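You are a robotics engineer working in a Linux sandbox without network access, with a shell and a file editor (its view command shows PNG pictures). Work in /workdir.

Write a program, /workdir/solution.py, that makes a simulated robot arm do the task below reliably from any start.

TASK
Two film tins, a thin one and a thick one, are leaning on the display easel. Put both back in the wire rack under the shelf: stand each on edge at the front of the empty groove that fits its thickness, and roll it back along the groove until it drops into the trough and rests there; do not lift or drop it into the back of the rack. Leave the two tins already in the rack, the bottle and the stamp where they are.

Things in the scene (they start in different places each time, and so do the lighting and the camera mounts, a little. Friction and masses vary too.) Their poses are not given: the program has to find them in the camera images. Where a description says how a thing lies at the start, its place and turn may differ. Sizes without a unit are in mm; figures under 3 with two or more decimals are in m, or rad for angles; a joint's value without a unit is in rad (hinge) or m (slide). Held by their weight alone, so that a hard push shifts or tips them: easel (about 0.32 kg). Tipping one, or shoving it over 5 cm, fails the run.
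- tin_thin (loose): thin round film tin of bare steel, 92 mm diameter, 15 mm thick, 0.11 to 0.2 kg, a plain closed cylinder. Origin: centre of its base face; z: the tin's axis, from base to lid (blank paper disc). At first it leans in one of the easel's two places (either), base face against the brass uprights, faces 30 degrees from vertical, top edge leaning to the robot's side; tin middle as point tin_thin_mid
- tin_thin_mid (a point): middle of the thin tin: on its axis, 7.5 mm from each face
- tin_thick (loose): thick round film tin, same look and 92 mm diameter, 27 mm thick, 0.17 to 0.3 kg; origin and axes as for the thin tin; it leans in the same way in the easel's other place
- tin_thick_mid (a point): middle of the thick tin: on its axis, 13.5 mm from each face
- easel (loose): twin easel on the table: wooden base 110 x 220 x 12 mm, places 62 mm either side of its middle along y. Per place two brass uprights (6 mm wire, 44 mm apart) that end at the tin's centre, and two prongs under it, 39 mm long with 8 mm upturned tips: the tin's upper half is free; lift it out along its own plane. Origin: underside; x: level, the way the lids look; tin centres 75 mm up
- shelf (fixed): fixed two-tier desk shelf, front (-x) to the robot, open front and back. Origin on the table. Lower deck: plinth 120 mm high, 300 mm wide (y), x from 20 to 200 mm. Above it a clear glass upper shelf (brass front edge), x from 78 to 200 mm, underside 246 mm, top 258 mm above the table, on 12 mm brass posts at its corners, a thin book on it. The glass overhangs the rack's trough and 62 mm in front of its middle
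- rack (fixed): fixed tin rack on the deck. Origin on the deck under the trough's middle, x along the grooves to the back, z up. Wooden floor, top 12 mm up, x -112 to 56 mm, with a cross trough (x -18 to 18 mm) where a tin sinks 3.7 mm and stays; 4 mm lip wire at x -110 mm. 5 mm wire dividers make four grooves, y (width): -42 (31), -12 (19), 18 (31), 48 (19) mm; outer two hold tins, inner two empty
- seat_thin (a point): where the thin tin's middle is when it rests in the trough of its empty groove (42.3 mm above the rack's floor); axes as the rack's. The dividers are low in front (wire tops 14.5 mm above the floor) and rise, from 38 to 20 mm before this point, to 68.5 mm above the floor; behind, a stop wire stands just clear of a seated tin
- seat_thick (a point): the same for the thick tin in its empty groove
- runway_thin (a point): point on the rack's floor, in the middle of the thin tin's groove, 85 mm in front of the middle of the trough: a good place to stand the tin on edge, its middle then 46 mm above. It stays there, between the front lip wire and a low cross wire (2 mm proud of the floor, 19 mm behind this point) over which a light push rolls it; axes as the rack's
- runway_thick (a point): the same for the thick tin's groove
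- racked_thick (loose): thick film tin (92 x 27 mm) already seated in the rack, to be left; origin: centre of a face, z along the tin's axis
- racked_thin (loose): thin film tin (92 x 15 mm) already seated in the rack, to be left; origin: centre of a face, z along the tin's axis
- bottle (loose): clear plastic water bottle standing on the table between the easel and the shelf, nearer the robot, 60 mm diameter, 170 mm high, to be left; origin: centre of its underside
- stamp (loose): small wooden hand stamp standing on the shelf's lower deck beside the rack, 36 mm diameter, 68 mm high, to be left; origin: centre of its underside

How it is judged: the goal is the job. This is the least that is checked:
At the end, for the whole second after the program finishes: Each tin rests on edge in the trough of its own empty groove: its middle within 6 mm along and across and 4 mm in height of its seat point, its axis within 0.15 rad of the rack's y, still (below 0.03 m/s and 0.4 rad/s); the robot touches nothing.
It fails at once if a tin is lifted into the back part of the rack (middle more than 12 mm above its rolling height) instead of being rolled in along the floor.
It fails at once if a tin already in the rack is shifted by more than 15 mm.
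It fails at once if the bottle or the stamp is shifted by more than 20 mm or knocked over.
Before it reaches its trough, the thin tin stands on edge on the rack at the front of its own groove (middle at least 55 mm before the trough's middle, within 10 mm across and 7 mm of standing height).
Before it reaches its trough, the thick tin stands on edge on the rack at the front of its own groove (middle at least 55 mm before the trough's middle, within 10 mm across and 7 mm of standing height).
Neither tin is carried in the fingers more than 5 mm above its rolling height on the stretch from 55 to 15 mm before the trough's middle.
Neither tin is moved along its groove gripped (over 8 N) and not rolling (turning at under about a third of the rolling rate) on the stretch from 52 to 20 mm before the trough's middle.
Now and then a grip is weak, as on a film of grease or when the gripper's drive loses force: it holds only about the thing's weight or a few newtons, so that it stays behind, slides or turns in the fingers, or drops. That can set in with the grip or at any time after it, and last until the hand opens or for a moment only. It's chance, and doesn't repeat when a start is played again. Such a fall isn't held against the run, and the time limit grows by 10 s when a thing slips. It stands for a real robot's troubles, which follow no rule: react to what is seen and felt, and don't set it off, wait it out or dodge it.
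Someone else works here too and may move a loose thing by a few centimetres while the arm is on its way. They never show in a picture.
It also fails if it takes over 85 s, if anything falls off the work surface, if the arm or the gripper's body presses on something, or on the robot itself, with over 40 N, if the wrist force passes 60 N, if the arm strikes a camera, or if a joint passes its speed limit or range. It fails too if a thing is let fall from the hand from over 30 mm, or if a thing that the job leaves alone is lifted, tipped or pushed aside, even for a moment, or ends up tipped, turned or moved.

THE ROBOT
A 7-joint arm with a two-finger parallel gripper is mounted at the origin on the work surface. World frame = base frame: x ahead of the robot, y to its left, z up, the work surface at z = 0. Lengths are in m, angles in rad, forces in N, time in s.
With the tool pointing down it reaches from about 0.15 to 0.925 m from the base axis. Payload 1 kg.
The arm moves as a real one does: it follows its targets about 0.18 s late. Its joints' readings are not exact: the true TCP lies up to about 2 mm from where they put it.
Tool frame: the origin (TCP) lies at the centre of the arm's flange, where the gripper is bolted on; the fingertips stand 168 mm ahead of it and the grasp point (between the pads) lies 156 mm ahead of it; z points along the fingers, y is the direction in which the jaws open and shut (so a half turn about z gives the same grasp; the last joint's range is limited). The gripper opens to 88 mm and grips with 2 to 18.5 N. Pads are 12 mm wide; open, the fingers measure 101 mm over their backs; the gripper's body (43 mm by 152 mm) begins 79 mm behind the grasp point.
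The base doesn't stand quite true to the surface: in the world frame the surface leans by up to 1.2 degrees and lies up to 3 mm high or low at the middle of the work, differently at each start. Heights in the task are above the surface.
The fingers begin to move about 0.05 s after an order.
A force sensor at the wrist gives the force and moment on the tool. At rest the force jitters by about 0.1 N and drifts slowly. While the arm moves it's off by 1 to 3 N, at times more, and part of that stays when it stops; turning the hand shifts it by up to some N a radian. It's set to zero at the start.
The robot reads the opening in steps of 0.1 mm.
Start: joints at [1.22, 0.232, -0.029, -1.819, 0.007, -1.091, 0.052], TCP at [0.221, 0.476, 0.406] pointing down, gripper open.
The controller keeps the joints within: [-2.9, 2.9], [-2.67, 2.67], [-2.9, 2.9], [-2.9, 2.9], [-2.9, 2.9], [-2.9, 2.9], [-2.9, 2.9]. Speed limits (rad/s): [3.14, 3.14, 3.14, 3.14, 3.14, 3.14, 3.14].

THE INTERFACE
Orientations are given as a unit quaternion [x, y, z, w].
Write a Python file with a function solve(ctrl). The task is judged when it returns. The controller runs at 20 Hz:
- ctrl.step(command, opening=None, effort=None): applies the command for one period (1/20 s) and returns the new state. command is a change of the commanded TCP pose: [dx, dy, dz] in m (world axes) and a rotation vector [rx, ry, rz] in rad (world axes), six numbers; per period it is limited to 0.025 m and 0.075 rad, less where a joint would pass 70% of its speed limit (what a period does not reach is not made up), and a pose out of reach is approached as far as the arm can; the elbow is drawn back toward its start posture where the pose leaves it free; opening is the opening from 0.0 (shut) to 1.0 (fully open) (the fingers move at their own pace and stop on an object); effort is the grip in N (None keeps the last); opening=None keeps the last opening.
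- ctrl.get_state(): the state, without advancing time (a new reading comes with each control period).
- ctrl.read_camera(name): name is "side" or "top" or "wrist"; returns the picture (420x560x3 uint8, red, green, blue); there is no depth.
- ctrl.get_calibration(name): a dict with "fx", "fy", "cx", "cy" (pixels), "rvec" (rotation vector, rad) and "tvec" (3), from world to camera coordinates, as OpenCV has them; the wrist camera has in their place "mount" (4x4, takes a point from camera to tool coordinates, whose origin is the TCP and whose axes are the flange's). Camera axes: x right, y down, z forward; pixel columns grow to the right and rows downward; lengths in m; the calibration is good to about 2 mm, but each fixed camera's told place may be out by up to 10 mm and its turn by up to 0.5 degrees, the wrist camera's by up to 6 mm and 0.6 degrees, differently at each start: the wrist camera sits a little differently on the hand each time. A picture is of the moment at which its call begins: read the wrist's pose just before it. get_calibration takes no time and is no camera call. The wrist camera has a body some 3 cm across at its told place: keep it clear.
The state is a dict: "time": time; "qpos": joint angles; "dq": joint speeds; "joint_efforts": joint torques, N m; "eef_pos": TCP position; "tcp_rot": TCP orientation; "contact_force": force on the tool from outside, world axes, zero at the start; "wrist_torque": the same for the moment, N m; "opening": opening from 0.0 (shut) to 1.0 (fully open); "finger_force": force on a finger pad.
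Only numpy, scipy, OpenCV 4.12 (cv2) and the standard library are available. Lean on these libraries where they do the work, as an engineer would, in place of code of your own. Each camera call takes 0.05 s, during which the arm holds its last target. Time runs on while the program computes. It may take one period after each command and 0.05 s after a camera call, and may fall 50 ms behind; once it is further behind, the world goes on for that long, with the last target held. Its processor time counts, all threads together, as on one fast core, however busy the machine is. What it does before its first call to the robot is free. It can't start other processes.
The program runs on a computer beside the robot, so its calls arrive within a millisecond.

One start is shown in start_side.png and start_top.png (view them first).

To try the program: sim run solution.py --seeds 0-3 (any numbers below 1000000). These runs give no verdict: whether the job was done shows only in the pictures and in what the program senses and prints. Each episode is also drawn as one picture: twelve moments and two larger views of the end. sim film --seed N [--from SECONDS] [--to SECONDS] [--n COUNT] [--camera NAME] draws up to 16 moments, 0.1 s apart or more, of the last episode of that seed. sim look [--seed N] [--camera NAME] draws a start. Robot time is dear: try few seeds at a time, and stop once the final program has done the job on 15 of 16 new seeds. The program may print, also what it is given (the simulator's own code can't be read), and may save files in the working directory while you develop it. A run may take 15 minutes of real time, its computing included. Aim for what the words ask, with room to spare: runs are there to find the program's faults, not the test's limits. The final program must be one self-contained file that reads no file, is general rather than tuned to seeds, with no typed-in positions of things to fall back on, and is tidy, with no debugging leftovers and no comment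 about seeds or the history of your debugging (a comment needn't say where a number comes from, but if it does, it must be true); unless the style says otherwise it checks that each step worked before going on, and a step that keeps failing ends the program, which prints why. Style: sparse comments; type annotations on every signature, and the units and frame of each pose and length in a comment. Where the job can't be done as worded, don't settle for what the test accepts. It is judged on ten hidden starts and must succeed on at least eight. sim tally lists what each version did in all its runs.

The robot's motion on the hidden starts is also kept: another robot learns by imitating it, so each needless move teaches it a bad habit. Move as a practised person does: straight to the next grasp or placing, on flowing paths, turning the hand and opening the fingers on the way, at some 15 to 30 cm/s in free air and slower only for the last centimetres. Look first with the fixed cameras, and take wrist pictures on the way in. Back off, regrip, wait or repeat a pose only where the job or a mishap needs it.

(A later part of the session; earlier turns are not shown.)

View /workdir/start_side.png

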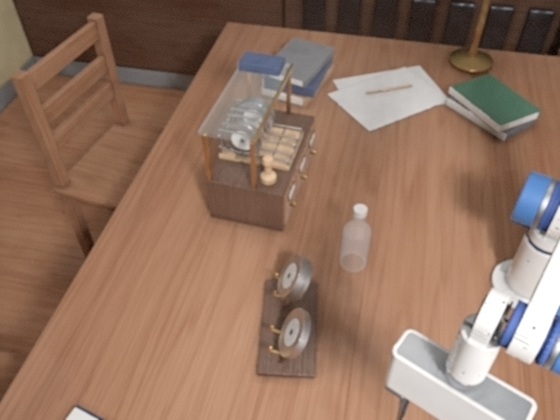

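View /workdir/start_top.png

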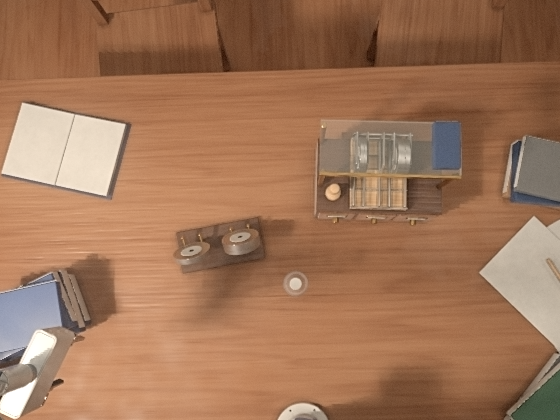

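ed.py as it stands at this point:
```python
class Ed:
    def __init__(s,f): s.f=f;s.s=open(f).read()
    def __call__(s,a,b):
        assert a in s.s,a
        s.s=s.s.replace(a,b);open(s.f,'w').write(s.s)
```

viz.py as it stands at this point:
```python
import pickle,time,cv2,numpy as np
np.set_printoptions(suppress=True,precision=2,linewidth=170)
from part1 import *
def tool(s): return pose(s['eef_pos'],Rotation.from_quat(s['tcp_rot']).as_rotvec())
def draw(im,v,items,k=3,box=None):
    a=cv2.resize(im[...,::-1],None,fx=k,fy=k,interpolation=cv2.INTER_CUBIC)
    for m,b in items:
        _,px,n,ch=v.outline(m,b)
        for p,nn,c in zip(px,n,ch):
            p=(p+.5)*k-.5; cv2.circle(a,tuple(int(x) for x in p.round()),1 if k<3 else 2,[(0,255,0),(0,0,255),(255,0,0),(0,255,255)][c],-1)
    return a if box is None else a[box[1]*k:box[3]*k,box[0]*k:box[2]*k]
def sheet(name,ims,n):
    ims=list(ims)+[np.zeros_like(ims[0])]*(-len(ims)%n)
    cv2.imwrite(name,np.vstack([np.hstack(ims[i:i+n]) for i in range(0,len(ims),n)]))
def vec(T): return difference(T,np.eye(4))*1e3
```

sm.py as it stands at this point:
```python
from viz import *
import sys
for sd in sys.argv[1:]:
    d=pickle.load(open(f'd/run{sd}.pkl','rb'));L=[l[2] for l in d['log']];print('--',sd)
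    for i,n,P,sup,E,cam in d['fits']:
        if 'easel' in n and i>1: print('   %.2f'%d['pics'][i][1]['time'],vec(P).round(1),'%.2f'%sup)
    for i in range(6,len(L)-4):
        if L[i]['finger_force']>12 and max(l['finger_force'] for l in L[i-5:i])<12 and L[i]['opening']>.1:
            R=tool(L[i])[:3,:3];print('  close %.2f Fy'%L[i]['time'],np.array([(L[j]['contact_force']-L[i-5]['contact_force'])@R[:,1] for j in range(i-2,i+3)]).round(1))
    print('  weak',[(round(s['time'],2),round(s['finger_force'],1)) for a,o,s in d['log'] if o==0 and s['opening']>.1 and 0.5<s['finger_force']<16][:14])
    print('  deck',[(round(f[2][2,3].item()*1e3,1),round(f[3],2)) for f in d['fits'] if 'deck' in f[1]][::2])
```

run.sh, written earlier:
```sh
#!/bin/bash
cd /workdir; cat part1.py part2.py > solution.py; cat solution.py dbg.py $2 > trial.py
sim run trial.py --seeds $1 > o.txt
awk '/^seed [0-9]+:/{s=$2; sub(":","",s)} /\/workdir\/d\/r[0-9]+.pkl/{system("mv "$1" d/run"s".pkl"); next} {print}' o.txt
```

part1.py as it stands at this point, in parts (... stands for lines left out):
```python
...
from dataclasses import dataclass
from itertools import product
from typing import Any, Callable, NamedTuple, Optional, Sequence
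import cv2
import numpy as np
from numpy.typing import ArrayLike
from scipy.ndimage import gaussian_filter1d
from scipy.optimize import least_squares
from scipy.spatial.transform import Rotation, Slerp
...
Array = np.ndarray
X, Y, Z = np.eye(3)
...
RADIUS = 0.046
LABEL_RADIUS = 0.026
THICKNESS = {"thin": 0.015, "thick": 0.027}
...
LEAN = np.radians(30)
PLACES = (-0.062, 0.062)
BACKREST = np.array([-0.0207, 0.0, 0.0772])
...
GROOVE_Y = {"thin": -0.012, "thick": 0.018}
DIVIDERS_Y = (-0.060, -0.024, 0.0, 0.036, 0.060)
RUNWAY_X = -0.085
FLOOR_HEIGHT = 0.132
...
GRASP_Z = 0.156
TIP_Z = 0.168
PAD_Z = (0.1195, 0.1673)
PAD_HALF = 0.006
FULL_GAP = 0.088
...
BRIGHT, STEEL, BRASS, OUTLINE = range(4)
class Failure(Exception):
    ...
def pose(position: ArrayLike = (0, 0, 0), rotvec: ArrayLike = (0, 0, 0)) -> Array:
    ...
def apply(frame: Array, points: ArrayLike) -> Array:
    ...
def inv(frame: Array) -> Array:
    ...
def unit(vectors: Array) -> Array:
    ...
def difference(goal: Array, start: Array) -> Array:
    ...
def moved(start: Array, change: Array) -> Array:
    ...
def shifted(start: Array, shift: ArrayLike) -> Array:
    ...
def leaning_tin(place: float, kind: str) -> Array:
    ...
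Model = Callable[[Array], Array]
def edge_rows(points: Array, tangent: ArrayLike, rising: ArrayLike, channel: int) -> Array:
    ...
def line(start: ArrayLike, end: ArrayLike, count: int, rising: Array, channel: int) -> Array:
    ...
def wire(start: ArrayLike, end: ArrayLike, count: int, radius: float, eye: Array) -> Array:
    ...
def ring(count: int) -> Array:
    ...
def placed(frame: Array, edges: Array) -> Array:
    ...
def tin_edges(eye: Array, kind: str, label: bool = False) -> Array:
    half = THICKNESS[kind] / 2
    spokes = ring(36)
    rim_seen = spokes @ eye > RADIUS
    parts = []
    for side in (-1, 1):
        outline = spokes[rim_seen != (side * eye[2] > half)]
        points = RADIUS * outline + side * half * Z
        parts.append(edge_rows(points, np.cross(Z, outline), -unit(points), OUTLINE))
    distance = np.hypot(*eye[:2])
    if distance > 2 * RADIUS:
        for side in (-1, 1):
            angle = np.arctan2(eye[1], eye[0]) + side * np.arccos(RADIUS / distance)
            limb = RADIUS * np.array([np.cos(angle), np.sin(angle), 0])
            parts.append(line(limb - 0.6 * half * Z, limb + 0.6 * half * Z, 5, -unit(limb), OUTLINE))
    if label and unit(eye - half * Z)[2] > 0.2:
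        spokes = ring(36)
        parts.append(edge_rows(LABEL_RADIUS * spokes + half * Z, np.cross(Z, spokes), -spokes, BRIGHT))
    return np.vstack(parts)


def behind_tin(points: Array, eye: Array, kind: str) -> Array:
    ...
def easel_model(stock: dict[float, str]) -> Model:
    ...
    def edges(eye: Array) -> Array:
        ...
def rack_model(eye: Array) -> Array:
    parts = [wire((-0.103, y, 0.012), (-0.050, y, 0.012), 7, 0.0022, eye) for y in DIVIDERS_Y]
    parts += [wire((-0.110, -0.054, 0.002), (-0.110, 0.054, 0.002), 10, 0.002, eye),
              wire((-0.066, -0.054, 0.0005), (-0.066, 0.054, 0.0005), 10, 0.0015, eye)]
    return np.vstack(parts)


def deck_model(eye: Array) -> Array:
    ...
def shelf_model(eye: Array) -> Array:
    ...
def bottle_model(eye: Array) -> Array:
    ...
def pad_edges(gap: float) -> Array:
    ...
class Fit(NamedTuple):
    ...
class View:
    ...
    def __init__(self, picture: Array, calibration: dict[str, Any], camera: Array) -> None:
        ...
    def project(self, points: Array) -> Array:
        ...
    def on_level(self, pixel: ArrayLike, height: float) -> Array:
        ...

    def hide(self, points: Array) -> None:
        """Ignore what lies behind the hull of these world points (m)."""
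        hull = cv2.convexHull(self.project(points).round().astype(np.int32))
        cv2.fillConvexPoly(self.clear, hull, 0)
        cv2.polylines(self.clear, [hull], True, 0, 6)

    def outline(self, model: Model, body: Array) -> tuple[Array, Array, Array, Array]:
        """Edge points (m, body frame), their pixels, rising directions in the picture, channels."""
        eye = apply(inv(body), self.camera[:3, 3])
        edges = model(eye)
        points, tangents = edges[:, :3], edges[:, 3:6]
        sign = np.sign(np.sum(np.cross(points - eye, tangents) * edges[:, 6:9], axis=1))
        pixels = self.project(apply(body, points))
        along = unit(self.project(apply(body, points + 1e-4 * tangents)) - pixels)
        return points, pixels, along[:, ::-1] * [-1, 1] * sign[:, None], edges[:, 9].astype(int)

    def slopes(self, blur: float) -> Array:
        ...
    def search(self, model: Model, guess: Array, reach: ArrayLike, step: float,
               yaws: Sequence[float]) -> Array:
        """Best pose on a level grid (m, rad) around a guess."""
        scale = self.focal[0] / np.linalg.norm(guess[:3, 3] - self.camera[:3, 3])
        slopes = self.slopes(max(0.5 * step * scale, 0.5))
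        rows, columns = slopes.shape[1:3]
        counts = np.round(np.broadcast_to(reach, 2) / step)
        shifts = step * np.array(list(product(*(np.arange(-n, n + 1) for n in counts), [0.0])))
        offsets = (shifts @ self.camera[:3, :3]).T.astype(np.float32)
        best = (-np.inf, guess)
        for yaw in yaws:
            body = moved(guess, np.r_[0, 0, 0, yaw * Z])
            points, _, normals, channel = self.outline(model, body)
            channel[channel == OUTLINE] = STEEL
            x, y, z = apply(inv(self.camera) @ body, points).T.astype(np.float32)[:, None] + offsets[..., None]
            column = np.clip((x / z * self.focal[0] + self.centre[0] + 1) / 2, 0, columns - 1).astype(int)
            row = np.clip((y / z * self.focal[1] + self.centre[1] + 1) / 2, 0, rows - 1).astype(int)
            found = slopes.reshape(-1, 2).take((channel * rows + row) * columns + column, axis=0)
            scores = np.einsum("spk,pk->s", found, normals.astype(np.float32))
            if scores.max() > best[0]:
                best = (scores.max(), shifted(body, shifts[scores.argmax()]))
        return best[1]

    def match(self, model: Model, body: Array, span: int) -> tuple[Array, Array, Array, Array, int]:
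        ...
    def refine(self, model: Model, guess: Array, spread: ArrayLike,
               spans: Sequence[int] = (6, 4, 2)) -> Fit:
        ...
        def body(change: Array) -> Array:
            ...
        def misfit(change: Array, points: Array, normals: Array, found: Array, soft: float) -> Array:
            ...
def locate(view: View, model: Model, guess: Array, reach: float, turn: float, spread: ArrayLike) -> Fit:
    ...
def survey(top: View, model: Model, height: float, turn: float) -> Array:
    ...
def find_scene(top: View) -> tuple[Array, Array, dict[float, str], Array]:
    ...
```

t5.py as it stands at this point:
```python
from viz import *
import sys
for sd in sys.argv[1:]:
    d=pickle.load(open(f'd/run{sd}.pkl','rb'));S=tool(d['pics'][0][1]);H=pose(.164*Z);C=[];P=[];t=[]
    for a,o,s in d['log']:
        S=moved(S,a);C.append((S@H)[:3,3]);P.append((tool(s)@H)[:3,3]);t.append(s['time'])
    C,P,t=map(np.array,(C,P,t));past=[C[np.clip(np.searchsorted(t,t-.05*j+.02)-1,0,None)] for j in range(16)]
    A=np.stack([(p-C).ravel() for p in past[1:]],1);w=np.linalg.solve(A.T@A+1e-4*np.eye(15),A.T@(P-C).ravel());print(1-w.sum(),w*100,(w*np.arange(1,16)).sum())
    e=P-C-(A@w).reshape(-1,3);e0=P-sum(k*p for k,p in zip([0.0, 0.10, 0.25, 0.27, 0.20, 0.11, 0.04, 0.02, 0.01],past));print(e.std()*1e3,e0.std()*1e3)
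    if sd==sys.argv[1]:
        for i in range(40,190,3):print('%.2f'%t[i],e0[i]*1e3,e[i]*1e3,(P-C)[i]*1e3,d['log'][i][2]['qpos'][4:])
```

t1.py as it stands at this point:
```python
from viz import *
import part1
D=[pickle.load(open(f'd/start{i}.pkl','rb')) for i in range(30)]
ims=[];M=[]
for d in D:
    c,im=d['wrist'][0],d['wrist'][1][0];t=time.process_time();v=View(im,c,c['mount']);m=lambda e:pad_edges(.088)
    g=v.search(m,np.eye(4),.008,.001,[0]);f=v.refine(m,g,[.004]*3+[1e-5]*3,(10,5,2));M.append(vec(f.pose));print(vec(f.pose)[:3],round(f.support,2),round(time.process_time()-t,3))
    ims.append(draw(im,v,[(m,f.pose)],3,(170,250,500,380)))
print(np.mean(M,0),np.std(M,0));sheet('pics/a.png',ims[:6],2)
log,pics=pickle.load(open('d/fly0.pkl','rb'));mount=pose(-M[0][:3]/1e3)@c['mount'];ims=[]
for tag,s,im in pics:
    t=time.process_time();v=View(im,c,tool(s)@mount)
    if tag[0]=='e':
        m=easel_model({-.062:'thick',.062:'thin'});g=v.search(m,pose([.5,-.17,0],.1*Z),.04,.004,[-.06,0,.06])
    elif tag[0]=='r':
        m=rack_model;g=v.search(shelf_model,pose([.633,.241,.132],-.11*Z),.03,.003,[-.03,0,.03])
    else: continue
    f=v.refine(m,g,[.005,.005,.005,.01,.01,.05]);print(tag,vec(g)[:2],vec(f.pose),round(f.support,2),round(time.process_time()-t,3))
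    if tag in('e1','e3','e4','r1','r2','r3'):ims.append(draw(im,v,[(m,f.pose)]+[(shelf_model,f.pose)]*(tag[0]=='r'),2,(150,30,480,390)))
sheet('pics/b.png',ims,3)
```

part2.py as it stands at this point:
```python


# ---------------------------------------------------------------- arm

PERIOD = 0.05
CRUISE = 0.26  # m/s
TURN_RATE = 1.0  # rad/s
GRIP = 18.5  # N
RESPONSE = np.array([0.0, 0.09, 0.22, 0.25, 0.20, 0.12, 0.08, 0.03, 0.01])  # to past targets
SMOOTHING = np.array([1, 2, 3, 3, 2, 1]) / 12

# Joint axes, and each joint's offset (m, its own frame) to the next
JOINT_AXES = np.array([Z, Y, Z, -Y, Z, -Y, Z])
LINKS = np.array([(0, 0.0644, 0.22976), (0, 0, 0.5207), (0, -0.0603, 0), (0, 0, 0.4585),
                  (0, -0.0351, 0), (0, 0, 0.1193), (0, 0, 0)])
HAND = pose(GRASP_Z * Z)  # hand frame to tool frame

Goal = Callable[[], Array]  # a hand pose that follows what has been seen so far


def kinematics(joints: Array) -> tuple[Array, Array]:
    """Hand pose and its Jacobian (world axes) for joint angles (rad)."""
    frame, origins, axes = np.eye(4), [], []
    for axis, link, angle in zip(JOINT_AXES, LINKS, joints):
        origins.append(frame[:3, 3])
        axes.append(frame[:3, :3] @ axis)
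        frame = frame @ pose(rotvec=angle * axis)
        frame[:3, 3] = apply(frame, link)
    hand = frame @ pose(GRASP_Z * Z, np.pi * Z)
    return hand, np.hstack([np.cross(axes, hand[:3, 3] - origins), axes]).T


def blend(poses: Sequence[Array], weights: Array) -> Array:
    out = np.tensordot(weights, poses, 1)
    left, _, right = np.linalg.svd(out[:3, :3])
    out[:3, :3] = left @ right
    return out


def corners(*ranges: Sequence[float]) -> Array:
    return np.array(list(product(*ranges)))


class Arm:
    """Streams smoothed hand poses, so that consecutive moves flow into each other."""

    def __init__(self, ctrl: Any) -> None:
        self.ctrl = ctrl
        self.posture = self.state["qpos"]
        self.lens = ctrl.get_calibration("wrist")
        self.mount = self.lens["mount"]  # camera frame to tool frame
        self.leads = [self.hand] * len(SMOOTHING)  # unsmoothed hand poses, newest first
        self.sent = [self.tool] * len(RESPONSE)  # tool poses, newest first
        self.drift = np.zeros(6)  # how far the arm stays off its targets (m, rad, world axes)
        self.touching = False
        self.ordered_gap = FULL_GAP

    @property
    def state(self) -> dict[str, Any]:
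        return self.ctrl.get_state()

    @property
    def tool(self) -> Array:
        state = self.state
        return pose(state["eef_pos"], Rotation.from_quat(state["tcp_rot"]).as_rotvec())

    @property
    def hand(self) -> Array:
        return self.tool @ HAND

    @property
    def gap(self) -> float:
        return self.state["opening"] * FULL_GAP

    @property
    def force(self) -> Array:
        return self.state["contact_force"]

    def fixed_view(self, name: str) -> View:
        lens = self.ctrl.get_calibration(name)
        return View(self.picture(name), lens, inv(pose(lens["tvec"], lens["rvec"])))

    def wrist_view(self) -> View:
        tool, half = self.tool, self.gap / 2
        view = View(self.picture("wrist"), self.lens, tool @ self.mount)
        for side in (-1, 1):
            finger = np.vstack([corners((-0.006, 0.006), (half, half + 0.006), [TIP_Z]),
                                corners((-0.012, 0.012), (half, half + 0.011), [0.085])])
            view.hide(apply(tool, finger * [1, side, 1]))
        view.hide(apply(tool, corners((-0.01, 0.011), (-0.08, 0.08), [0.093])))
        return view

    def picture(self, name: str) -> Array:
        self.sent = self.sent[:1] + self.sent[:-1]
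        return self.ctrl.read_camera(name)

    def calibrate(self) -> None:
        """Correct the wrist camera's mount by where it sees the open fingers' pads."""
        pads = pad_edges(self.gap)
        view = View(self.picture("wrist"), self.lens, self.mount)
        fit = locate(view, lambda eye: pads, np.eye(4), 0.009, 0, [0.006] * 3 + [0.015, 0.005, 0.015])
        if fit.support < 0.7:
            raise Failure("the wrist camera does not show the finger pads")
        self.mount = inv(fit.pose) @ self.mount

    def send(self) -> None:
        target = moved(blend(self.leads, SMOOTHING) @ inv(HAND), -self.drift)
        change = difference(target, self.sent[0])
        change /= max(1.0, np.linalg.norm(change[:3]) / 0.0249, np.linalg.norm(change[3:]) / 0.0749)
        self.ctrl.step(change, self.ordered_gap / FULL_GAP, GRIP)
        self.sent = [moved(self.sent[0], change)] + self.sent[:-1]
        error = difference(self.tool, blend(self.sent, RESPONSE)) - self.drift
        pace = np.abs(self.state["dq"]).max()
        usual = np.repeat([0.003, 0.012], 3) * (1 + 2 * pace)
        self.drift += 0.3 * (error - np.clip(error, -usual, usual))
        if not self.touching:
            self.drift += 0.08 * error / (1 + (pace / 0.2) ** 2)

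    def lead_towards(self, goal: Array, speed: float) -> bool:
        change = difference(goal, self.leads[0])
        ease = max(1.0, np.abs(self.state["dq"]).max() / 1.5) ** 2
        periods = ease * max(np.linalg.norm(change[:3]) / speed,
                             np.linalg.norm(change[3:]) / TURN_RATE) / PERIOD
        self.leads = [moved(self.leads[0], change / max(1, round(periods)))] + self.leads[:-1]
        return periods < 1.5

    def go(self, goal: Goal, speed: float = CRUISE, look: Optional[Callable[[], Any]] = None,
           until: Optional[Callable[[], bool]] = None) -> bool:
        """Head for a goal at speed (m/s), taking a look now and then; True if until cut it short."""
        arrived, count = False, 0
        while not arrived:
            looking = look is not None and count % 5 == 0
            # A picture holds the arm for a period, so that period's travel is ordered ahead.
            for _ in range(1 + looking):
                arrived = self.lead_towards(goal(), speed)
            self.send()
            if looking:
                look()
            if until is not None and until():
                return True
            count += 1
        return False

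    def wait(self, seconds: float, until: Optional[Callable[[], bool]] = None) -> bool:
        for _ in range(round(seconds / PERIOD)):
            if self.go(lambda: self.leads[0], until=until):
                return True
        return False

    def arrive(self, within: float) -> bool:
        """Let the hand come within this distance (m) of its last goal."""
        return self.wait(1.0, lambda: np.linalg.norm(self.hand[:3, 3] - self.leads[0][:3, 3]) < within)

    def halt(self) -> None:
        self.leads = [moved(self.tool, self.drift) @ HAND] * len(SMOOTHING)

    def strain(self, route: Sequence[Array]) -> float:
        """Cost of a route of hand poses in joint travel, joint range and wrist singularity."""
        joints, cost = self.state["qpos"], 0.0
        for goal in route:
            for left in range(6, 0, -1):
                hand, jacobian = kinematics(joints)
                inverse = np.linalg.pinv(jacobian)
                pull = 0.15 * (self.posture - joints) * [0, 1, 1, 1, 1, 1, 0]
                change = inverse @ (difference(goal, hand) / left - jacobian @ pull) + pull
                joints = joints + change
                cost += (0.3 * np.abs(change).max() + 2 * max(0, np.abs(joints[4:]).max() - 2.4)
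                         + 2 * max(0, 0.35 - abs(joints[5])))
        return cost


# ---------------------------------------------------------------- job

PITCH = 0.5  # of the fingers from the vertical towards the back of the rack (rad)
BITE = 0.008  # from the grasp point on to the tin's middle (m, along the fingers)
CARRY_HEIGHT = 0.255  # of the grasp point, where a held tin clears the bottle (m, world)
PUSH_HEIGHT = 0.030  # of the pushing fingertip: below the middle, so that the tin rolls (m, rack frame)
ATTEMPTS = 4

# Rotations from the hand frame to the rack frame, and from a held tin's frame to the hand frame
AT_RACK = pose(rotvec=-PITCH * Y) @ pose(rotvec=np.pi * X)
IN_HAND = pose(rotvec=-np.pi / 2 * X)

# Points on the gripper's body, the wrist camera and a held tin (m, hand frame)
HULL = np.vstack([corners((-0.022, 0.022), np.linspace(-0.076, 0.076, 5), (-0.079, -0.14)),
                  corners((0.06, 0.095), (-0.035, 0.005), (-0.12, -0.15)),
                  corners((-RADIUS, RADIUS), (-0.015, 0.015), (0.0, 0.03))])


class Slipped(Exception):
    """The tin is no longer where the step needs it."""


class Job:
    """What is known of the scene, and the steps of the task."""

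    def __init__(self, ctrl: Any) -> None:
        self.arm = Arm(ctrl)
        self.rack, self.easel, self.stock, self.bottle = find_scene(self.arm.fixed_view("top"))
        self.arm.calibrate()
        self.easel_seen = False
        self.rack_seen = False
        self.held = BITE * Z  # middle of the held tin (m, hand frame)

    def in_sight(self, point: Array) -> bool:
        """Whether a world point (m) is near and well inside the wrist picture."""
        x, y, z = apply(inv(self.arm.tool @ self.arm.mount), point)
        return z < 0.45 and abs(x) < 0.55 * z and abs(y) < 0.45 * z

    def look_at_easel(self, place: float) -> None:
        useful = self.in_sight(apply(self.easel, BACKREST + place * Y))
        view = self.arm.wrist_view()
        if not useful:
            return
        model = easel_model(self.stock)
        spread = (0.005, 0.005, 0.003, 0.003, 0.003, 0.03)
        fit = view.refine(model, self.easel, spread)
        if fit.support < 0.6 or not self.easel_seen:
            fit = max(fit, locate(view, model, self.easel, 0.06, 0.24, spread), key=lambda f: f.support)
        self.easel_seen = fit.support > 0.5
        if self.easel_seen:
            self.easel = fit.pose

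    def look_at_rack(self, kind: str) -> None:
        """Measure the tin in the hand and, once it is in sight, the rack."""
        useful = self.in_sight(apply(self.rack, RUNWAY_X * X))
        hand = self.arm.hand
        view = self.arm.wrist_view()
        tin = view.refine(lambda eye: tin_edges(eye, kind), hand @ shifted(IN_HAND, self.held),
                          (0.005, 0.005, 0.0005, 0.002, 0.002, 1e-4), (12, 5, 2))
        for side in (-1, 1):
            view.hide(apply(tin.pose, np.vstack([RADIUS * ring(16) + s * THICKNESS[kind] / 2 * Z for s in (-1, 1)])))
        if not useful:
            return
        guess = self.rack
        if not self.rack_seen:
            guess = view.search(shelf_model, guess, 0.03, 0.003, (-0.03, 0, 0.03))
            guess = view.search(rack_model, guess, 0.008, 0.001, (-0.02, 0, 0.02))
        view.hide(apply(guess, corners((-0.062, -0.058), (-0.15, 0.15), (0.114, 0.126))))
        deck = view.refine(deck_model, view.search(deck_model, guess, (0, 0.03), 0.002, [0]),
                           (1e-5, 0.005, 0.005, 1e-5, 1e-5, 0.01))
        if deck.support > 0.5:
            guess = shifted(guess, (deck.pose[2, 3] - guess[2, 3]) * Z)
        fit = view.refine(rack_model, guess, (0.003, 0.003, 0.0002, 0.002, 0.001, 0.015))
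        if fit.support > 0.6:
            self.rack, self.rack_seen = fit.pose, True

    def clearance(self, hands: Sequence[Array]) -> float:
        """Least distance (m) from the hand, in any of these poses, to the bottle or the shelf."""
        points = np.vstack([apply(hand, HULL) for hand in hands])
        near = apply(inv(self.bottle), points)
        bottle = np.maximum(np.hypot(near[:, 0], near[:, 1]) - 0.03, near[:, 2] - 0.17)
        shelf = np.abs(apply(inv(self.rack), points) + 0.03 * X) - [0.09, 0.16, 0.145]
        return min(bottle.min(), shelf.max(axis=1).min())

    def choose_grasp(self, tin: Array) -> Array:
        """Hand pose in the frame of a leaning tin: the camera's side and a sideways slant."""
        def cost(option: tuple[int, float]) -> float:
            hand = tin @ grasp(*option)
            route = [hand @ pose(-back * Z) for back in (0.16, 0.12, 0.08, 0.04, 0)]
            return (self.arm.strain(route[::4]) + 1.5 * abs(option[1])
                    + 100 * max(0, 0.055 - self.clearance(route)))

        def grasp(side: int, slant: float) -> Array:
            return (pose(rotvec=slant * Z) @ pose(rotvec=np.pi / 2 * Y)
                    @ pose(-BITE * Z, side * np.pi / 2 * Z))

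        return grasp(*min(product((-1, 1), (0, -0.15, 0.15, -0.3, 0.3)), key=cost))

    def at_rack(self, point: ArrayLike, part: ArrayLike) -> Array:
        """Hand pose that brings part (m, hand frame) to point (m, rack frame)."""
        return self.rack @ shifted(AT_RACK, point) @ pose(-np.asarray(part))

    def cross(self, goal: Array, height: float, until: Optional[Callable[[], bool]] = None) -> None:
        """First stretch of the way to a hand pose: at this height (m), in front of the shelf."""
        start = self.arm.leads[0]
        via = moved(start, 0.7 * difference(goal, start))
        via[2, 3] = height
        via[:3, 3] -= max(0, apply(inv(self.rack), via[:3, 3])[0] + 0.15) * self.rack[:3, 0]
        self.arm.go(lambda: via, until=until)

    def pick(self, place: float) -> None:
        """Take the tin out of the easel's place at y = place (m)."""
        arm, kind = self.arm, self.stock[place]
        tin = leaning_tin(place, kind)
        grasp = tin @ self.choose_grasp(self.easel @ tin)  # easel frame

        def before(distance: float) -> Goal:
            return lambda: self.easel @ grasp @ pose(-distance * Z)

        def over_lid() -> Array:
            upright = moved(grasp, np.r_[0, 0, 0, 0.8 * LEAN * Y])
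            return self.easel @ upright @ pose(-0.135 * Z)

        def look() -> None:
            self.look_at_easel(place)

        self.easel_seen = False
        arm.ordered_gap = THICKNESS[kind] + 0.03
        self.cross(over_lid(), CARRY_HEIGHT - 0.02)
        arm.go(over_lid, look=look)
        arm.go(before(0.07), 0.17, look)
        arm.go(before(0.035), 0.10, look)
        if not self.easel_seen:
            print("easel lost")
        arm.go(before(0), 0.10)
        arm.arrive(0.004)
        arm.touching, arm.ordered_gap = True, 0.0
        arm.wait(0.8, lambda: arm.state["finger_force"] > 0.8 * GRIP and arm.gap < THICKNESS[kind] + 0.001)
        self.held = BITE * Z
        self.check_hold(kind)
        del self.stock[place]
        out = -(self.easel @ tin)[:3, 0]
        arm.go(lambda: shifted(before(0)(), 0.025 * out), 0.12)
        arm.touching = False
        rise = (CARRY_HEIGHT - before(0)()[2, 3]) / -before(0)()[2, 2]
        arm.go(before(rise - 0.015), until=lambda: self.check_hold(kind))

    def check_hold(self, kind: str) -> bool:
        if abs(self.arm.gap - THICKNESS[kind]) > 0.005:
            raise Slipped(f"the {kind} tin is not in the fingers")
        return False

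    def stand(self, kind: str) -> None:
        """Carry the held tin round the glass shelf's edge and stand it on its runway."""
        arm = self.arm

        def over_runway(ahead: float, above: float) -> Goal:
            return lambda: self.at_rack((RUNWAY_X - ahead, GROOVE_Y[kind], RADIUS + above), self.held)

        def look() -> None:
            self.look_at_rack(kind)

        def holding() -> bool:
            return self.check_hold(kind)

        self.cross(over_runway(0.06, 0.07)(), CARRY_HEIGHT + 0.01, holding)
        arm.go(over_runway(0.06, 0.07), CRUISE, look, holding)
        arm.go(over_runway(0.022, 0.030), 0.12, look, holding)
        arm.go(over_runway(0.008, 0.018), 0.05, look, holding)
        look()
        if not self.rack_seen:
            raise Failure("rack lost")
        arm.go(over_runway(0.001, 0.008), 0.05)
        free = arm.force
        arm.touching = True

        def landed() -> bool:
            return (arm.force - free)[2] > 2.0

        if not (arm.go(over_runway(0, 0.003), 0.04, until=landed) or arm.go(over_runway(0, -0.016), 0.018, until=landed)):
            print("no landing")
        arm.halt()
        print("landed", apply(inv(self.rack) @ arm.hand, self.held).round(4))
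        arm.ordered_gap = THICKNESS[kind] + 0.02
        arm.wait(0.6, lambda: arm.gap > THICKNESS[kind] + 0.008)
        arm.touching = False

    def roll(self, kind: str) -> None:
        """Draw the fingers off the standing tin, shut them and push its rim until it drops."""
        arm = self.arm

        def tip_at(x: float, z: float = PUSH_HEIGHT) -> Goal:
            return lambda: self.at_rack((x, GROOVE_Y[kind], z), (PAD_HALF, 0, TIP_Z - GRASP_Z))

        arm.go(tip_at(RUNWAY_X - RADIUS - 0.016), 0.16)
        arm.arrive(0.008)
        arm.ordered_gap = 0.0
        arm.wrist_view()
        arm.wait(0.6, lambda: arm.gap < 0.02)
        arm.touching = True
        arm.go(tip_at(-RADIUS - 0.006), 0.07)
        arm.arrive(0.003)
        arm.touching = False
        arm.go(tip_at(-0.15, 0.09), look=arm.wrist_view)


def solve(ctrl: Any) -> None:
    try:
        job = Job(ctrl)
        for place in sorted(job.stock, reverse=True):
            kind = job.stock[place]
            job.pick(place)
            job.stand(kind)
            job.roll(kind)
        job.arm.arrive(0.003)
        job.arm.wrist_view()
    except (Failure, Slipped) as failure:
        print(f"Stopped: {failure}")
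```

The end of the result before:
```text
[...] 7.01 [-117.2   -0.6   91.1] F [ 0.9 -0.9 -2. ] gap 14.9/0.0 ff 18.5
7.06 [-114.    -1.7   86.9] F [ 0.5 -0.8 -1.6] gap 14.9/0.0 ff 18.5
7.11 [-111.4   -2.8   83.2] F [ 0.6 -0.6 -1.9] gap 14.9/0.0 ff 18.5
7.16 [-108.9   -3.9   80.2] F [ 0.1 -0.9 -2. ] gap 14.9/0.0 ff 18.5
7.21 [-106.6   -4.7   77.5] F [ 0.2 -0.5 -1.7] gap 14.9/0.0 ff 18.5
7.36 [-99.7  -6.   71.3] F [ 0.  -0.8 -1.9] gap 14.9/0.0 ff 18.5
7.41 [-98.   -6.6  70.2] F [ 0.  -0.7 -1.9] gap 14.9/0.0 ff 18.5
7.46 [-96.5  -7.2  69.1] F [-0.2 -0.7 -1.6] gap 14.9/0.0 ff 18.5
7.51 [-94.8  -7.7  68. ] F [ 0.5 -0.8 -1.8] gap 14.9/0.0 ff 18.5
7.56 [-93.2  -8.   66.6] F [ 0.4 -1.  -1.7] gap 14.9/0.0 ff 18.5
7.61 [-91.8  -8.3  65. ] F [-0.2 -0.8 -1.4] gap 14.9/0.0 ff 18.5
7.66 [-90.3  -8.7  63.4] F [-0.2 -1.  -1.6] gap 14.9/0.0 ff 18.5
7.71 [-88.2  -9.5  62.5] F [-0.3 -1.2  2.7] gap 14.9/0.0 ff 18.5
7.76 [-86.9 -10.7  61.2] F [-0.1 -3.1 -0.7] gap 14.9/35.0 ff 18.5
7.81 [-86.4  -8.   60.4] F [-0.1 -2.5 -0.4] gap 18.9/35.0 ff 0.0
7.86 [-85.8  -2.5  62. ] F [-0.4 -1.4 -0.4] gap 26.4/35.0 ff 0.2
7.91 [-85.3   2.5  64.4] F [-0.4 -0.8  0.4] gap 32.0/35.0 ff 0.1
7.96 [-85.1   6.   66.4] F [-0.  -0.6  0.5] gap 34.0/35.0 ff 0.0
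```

```bash
cd /workdir; python3 - <<'E'
from ed import Ed
rep=Ed('part1.py')
rep("for n in counts), [0.0])))","for n in counts), [0.0]))) @ guess[:3, :3].T")
rep("body = moved(guess, np.r_[0, 0, 0, yaw * Z])","body = guess @ pose(rotvec=yaw * Z)")
rep("Best pose on a level grid (m, rad) around a guess.","Best pose on a grid (m, rad) in the x-y plane of a guess.")
rep("7, 0.0022, eye","7, 0.0024, eye")
rep("points = RADIUS * outline + side * half * Z","points = (RADIUS - 0.001) * outline + side * (half - 0.0003) * Z  # the corners are rounded")
rep("limb = RADIUS * np","limb = (RADIUS - 0.0004) * np")
E
cat > t8.py <<'E'
from viz import *
import sys
exec(open('part2.py').read())
def wv(d,i):
    class C:
        get_state=lambda s:d['pics'][i][1]
        get_calibration=lambda s,n:d['cal'][n]
        read_camera=lambda s,n:d['pics'][i][2]
    a=Arm(C());a.mount=d['mount'];return a.wrist_view(),a
if __name__=='__main__':
  ims=[]
  for sd in sys.argv[1:]:
    d=pickle.load(open(f'd/run{sd}.pkl','rb'));ev=d['ev']+[(99,)]
    for e,nx in zip(ev,ev[1:]):
        I=[i for i,p in enumerate(d['pics']) if e[0]-.01<=p[1]['time']<nx[0]-.01 and p[0]=='wrist'];o=[]
        if e[1] not in('stand','roll'):continue
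        kind=e[2][0];m=lambda eye:tin_edges(eye,kind)
        for i in I:
            v,a=wv(d,i)
            if e[1]=='stand':
                f=locate(v,m,a.hand@shifted(IN_HAND,.023*Z),.03,0,(0.005, 0.005, 0.0003, 0.002, 0.002, 1e-4));p=vec(inv(a.hand)@f.pose)
            else:
                v.hide(apply(e[3],corners((-0.062, -0.058), (-0.15, 0.15), (0.114, 0.126))))
                g=v.search(m,e[3]@shifted(IN_HAND,(-.045,GROOVE_Y[kind],.044)),(.06,0),.002,[0])
                f=v.refine(m,g,(.004,.001,.002,.02,.02,1e-4));p=vec(inv(e[3])@f.pose)
                if sd in'13' and i in(I[0],I[-1]):ims.append(draw(d['pics'][i][2],v,[(m,f.pose)],1))
            o.append('(%.0f %.0f %.2f)'%(p[0],p[2],f.support))
        print(sd,e[1],kind,*o)
  if ims:sheet('pics/a.png',ims,3)
E
OMP_NUM_THREADS=1 python3 t8.py 0 1 2 3 4 5 6 7
```

View /workdir/pics/a.png

```text
0 stand thin (1 8 0.64) (-4 0 0.55) (-4 2 0.80) (22 15 0.67) (18 -2 0.50) (3 10 0.70) (1 9 0.86)
0 roll thin (-90 44 0.48) (7 44 0.46) (6 44 0.58)
0 stand thick (5 6 0.67) (-2 41 0.50) (10 10 0.55) (18 21 0.45) (16 4 0.52) (3 16 0.57) (3 3 0.86)
0 roll thick (-83 46 0.67) (7 44 0.39) (9 44 0.22) (1 44 0.81)
1 stand thick (5 1 0.75) (-1 28 0.29) (5 2 0.70) (30 12 0.21) (1 19 0.22) (1 19 0.37) (7 13 0.41) (11 8 0.39)
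1 roll thick (-81 47 0.65) (-1 45 0.67) (17 44 0.64)
1 stand thin (5 -2 0.64) (5 -0 0.59) (6 -1 0.73) (5 0 0.68) (15 16 0.53) (10 5 0.67) (5 -1 0.82)
1 roll thin (-71 44 0.57) (-0 45 0.59) (17 44 0.59) (-92 44 0.37)
2 stand thick (-25 54 0.35) (-7 2 0.55) (-6 3 0.70) (21 20 0.42) (3 14 0.52) (-10 55 0.58) (-11 56 0.70)
2 roll thick (-90 44 0.57) (7 44 0.28) (6 44 0.47)
2 stand thin (-2 47 0.48) (-5 28 0.64) (29 11 0.31) (19 14 0.53) (16 2 0.66) (1 19 0.63) (-2 22 0.61)
2 roll thin (-103 44 0.48) (7 44 0.33) (7 43 0.35) (0 44 0.70)
3 stand thin (1 11 0.83) (1 11 0.65) (2 11 0.91) (24 15 0.52) (16 27 0.50) (1 11 0.73) (1 12 0.74)
3 roll thin (-81 44 0.20) (8 43 0.52) (7 44 0.53)
3 stand thick (6 4 0.87) (6 3 0.78) (21 11 0.47) (13 5 0.56) (9 8 0.76) (-7 50 0.59) (-10 55 0.58)
3 roll thick (-91 44 0.17) (-102 44 0.25) (-93 44 0.40) (-73 45 0.39)
4 stand thick (-3 5 0.43) (-6 1 0.45) (-2 5 0.76) (24 17 0.50) (20 18 0.58) (-4 35 0.53) (-6 40 0.40)
4 roll thick (-78 45 0.67) (5 44 0.70) (4 44 0.62)
4 stand thin (-6 49 0.52) (-7 42 0.56) (-5 52 0.62) (23 14 0.65) (20 0 0.64) (6 17 0.28) (5 9 0.87)
4 roll thin (-74 44 0.61) (6 44 0.46) (5 44 0.47) (-93 44 0.43)
5 stand thin (-3 1 0.35) (-3 2 0.35) (32 39 0.42) (22 55 0.43) (18 19 0.66) (7 13 0.58) (5 12 0.71)
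5 roll thin (-82 44 0.78) (3 42 0.41) (0 44 0.55)
5 stand thick (0 2 0.57) (-3 -3 0.45) (-14 46 0.43) (14 13 0.50) (10 2 0.48) (2 5 0.52) (3 5 0.71)
5 roll thick (-90 45 0.43) (4 45 0.59) (13 44 0.52) (-35 44 0.41)
6 stand thick (-3 5 0.38) (-6 1 0.30) (-7 3 0.40) (24 18 0.45) (17 18 0.44) (4 11 0.64) (-6 55 0.44)
6 roll thick (-83 44 0.57) (1 43 0.50) (14 44 0.28)
6 stand thin (5 7 0.77) (5 9 0.62) (6 7 0.54) (20 16 0.48) (16 8 0.76) (6 8 0.75) (4 7 0.45)
6 roll thin (-83 44 0.65) (1 44 0.50) (14 44 0.39) (-75 44 0.46)
7 stand thin (3 5 0.77) (3 5 0.50) (2 8 0.50) (24 15 0.66) (18 23 0.63) (11 31 0.71) (10 14 0.72)
7 roll thin (-95 44 0.26) (7 43 0.37) (16 44 0.64)
7 stand thick (0 4 0.67) (2 7 0.64) (25 11 0.27) (17 20 0.56) (11 26 0.42) (1 6 0.67) (1 5 0.81)
7 roll thick (-78 46 0.76) (-0 44 0.61) (14 44 0.62) (-1 44 0.77)
```

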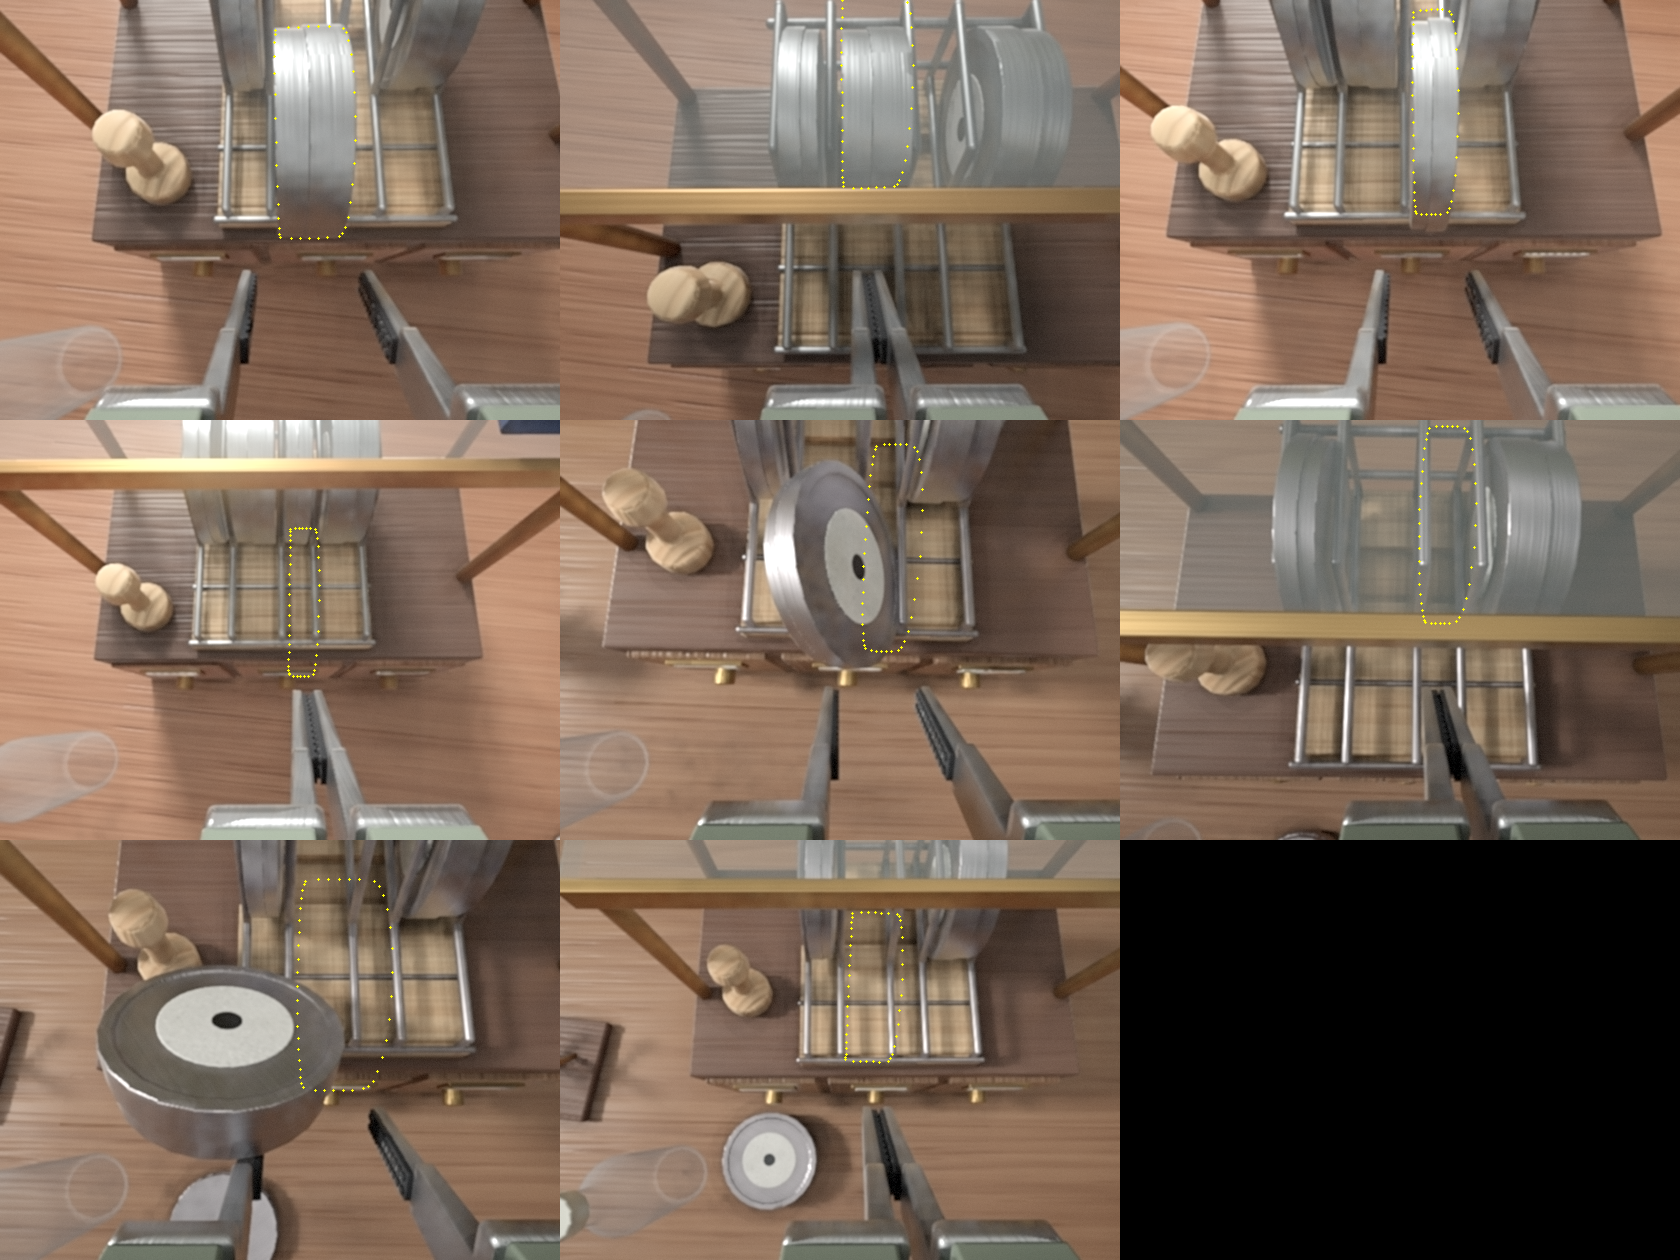

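```bash
cd /workdir; python3 - <<'E'
from ed import Ed
rep=Ed('part1.py')
rep('''    def outline(self''','''    def greyness(self, points: Array) -> float:
        """Median greyness at world points (m); NaN if none of them can be seen."""
        pixels = self.project(points).astype(np.float32)[None]
        seen = cv2.remap(self.clear, pixels, None, cv2.INTER_NEAREST) > 0
        values = cv2.remap(self.channels, pixels, None, cv2.INTER_LINEAR)[seen, STEEL]
        return float(np.median(values)) if len(values) else np.nan

    def outline(self''')
rep=Ed('part2.py')
rep("self.leads = [moved(self.tool, self.drift) @ HAND] * len(SMOOTHING)\n\n","self.leads = [self.hand] * len(SMOOTHING)\n\n")
rep("""        change /= max(1.0, np.linalg.norm(change[:3]) / 0.0249, np.linalg.norm(change[3:]) / 0.0749)
""","""        stride = difference(target @ HAND, self.sent[0] @ HAND)
        joint_step = np.linalg.pinv(kinematics(self.state["qpos"])[1]) @ stride
        # The controller drops whatever exceeds its limits for one period.
        change /= max(1.0, np.linalg.norm(change[:3]) / 0.0249, np.linalg.norm(change[3:]) / 0.0749,
                      np.abs(joint_step).max() / 0.08)
""")
rep("""        pace = np.abs(self.state["dq"]).max()
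        usual = np.repeat([0.003, 0.012], 3) * (1 + 2 * pace)
        self.drift += 0.3 * (error - np.clip(error, -usual, usual))
        if not self.touching:
            self.drift += 0.08 * error / (1 + (pace / 0.2) ** 2)
""","""        speed = np.linalg.norm((self.sent[0] - self.sent[5])[:3, 3]) / (5 * PERIOD)
        if not self.touching:
            slack = np.repeat([0.02, 0.06], 3) * speed
            self.drift += 0.15 * (error - np.clip(error, -slack, slack)) + 0.02 * error
""")
rep("/ 1.5) ** 2","/ 1.1) ** 2")
rep("""        spread = (0.005, 0.005, 0.003, 0.003, 0.003, 0.03)
""","""        # Seen edge-on, a tin says little about its distance.
        lid_seen = unit(apply(inv(self.easel @ leaning_tin(place, self.stock[place])), view.camera[:3, 3]))[2] > 0.25
        spread = (0.005, 0.005, 0.002 if lid_seen else 1e-4, 5e-4, 5e-4, 0.03 if lid_seen else 0.003)
""")
rep("""        guess = self.rack
        if not self.rack_seen:
""","""        guess = self.rack
        if not self.rack_seen:
""")
rep("if fit.support > 0.6:\n            self.rack","if fit.support > (0.5 if self.rack_seen else 0.7):\n            self.rack")
rep("self.arm.go(lambda: via, until=until)","self.arm.go(lambda: via, CRUISE, self.arm.wrist_view if until else None, until)")
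rep("arm.go(before(rise - 0.015), until","arm.go(before(rise - 0.015), look=arm.wrist_view, until")
E
cat > t9.py <<'E'
from t8 import *
for sd in sys.argv[1:]:
    d=pickle.load(open(f'd/run{sd}.pkl','rb'));ev=d['ev']+[(99,)]
    for e,nx in zip(ev,ev[1:]):
        if e[1]!='roll':continue
        I=[i for i,p in enumerate(d['pics']) if e[0]-.01<=p[1]['time']<nx[0]-.01 and p[0]=='wrist'];kind=e[2][0];o=[]
        for k,i in enumerate(I[:2]):
            v,a=wv(d,i);v.hide(apply(e[3],corners((-0.062, -0.058), (-0.15, 0.15), (0.114, 0.126))))
            an=np.linspace(-.7,.3,15)
            def rim(x,y): return v.greyness(apply(e[3],np.c_[x+.046*np.sin(an),y+0*an,.044+.046*np.cos(an)]))
            x=[-.085,0][k];oth=GROOVE_Y['thin' if kind=='thick' else 'thick']
            o.append(np.array([rim(x,GROOVE_Y[kind]),rim(x,oth),rim(0,.048),rim(0,-.042),v.greyness(apply(e[3],corners(np.linspace(-.1,-.072,6),(-.046,.048),[0])))]))
        print(sd,kind,*o)
E
python3 t9.py 0 1 2 3 4 5 6 7; ./run.sh 3,7,8,9,10,11 | grep -v 'drawn\|printed'; python3 sm.py 3 7 8 9 10 11 | grep -v '^   '
```

```text
0 thin [-0.02 -0.66   nan   nan -0.61] [ 0.   -0.14 -0.01 -0.   -0.65]
0 thick [-0.01 -0.61   nan   nan -0.62] [-0.   -0.01 -0.01  0.   -0.6 ]
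1 thick [ 0.01 -0.52   nan   nan -0.54] [ 0.02 -0.02  0.02  0.01 -0.59]
1 thin [ 0.   -0.46   nan   nan -0.53] [ 0.02  0.02  0.02  0.01 -0.57]
2 thick [-0.02 -0.58   nan   nan -0.63] [ 0.   -0.06 -0.01 -0.   -0.61]
2 thin [-0.02 -0.54   nan   nan -0.61] [ 0.   -0.   -0.02 -0.   -0.63]
3 thin [-0.33 -0.18   nan   nan -0.54] [-0.01 -0.26 -0.02 -0.01 -0.6 ]
3 thick [-0.29 -0.55   nan   nan -0.31] [-0.13 -0.06 -0.01  0.   -0.6 ]
4 thick [ 0.   -0.57   nan   nan -0.58] [ 0.04  0.01  0.04  0.04 -0.56]
4 thin [-0.   -0.52   nan   nan -0.55] [ 0.04  0.04  0.03  0.04 -0.54]
5 thin [-0.03 -0.55   nan   nan -0.57] [-0.04 -0.29 -0.05 -0.05 -0.57]
5 thick [-0.02 -0.51   nan   nan -0.58] [-0.03 -0.04 -0.04 -0.06 -0.58]
6 thick [-0.05 -0.61   nan   nan -0.6 ] [ 0.    0.   -0.    0.03 -0.59]
6 thin [-0.04 -0.58   nan   nan -0.6 ] [ 0.   -0.01 -0.01  0.01 -0.59]
7 thin [-0.2  -0.58   nan   nan -0.44] [-0.01 -0.23  0.    0.01 -0.64]
7 thick [-0.02 -0.59   nan   nan -0.6 ] [ 0.01  0.01  0.01  0.01 -0.61]
seed 3: ran (23.78 s, 0.38 s of it while the program computed)
  peaks (forces smoothed over 0.04 s; joint_speed as a share of its limit): {'wrist_N': 7.42, 'joint_speed': 0.56}
    landed [-0.0844 -0.0133  0.0505]
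    landed [-0.0835  0.018   0.0528]
    [(0.42, 'pick', [0.062]), (4.28, 'stand', ['thin']), (8.18, 'roll', ['thin']), (11.28, 'pick', [-0.062]), (15.57, 'stand', ['thick']), (18.77, 'roll', ['thick'])]
seed 7: ran (25.39 s, 0.34 s of it while the program computed)
  peaks (forces smoothed over 0.04 s; joint_speed as a share of its limit): {'wrist_N': 3.41, 'joint_speed': 0.49}
    landed [-0.0837 -0.012   0.0384]
    landed [-0.0827  0.0192  0.0482]
    [(0.44, 'pick', [0.062]), (4.44, 'stand', ['thin']), (8.89, 'roll', ['thin']), (11.99, 'pick', [-0.062]), (16.64, 'stand', ['thick']), (20.39, 'roll', ['thick'])]
seed 8: ran (25.68 s, 0.33 s of it while the program computed)
  peaks (forces smoothed over 0.04 s; joint_speed as a share of its limit): {'wrist_N': 3.43, 'joint_speed': 0.43}
    landed [-0.0836 -0.0118  0.0469]
    landed [-0.0837  0.0184  0.049 ]
    [(0.43, 'pick', [0.062]), (5.88, 'stand', ['thin']), (9.43, 'roll', ['thin']), (12.53, 'pick', [-0.062]), (16.98, 'stand', ['thick']), (20.73, 'roll', ['thick'])]
seed 9: ran (24.27 s, 0.38 s of it while the program computed)
  peaks (forces smoothed over 0.04 s; joint_speed as a share of its limit): {'wrist_N': 10.0, 'joint_speed': 0.49}
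    landed [-0.0833  0.0179  0.0514]
    landed [-0.0831 -0.012   0.0495]
    [(0.42, 'pick', [0.062]), (4.32, 'stand', ['thick']), (8.02, 'roll', ['thick']), (11.17, 'pick', [-0.062]), (15.77, 'stand', ['thin']), (19.32, 'roll', ['thin'])]
seed 10: ran (26.31 s, 0.31 s of it while the program computed)
  peaks (forces smoothed over 0.04 s; joint_speed as a share of its limit): {'wrist_N': 5.47, 'joint_speed': 0.45}
    landed [-0.0829  0.0185  0.0441]
    easel lost
    landed [-0.0836 -0.0116  0.0467]
    [(0.41, 'pick', [0.062]), (5.86, 'stand', ['thick']), (9.61, 'roll', ['thick']), (12.76, 'pick', [-0.062]), (17.51, 'stand', ['thin']), (21.41, 'roll', ['thin'])]
seed 11: ran (25.97 s, 0.28 s of it while the program computed)
  peaks (forces smoothed over 0.04 s; joint_speed as a share of its limit): {'wrist_N': 7.05, 'joint_speed': 0.48}
    landed [-0.0838  0.0181  0.0486]
    landed [-0.0832 -0.0117  0.0491]
    [(0.38, 'pick', [0.062]), (5.97, 'stand', ['thick']), (9.78, 'roll', ['thick']), (12.93, 'pick', [-0.062]), (17.48, 'stand', ['thin']), (21.07, 'roll', ['thin'])]
6 run
-- 3
  close 3.48 Fy [-0.2  4.3  0.8  1.5  2.1]
  close 14.78 Fy [-0.1  2.2  0.5 -0.4 -0.3]
  weak [(3.42, 3.0), (14.72, 3.4)]
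  deck [(127.6, 0.76), (126.1, 0.73), (126.5, 0.73), (126.4, 0.69), (126.7, 0.78), (126.1, 0.88), (126.4, 0.71)]
-- 7
  close 3.54 Fy [ 0.1 -1.4 -0.  -0.1 -0.1]
  close 15.84 Fy [ 0.3  0.4 -0.2 -0.   0.2]
  weak [(3.49, 0.8)]
  deck [(128.5, 0.59), (127.7, 0.89), (128.2, 0.71), (128.6, 0.83), (128.3, 0.77), (127.7, 0.88), (128.3, 0.83), (128.7, 0.81)]
-- 8
  close 4.98 Fy [-0.2 -0.1 -0.   0.   0.1]
  close 16.18 Fy [0.1 3.4 0.1 0.4 0.5]
  weak [(16.13, 2.2)]
  deck [(127.2, 0.46), (127.6, 0.55), (129.3, 0.75), (129.1, 0.67), (128.0, 0.88), (129.4, 0.86), (129.7, 0.83)]
-- 9
  close 3.52 Fy [-0.1  4.7  0.1  1.3  1.5]
  close 14.87 Fy [-0.  -2.9 -0.7 -0.6 -0.6]
  weak [(3.47, 3.0), (14.82, 1.4), (15.57, 15.4), (15.62, 14.7)]
  deck [(131.4, 0.91), (130.0, 0.9), (130.1, 0.79), (128.0, 0.79), (129.5, 0.86), (129.4, 0.85), (129.5, 0.81)]
-- 10
  close 5.06 Fy [-0.1  3.4 -0.3 -0.1 -0.1]
  close 16.71 Fy [ 0.1  0.7 -0.1 -0.2  0.1]
  weak [(5.01, 1.7), (16.66, 1.4)]
  deck [(133.0, 0.21), (132.2, 0.88), (132.0, 0.9), (132.3, 0.84), (131.4, 0.86), (132.0, 0.8), (132.2, 0.9)]
-- 11
  close 5.17 Fy [ 0.1  2.   0.1 -0.3 -0.4]
  close 16.68 Fy [-0.1  0.3 -0.7 -1.1 -1.5]
  weak [(5.12, 0.6), (16.62, 0.6)]
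  deck [(132.4, 0.3), (125.3, 0.5), (126.1, 0.65), (126.8, 0.68), (122.9, 0.53), (124.7, 0.51), (126.5, 0.81)]
```

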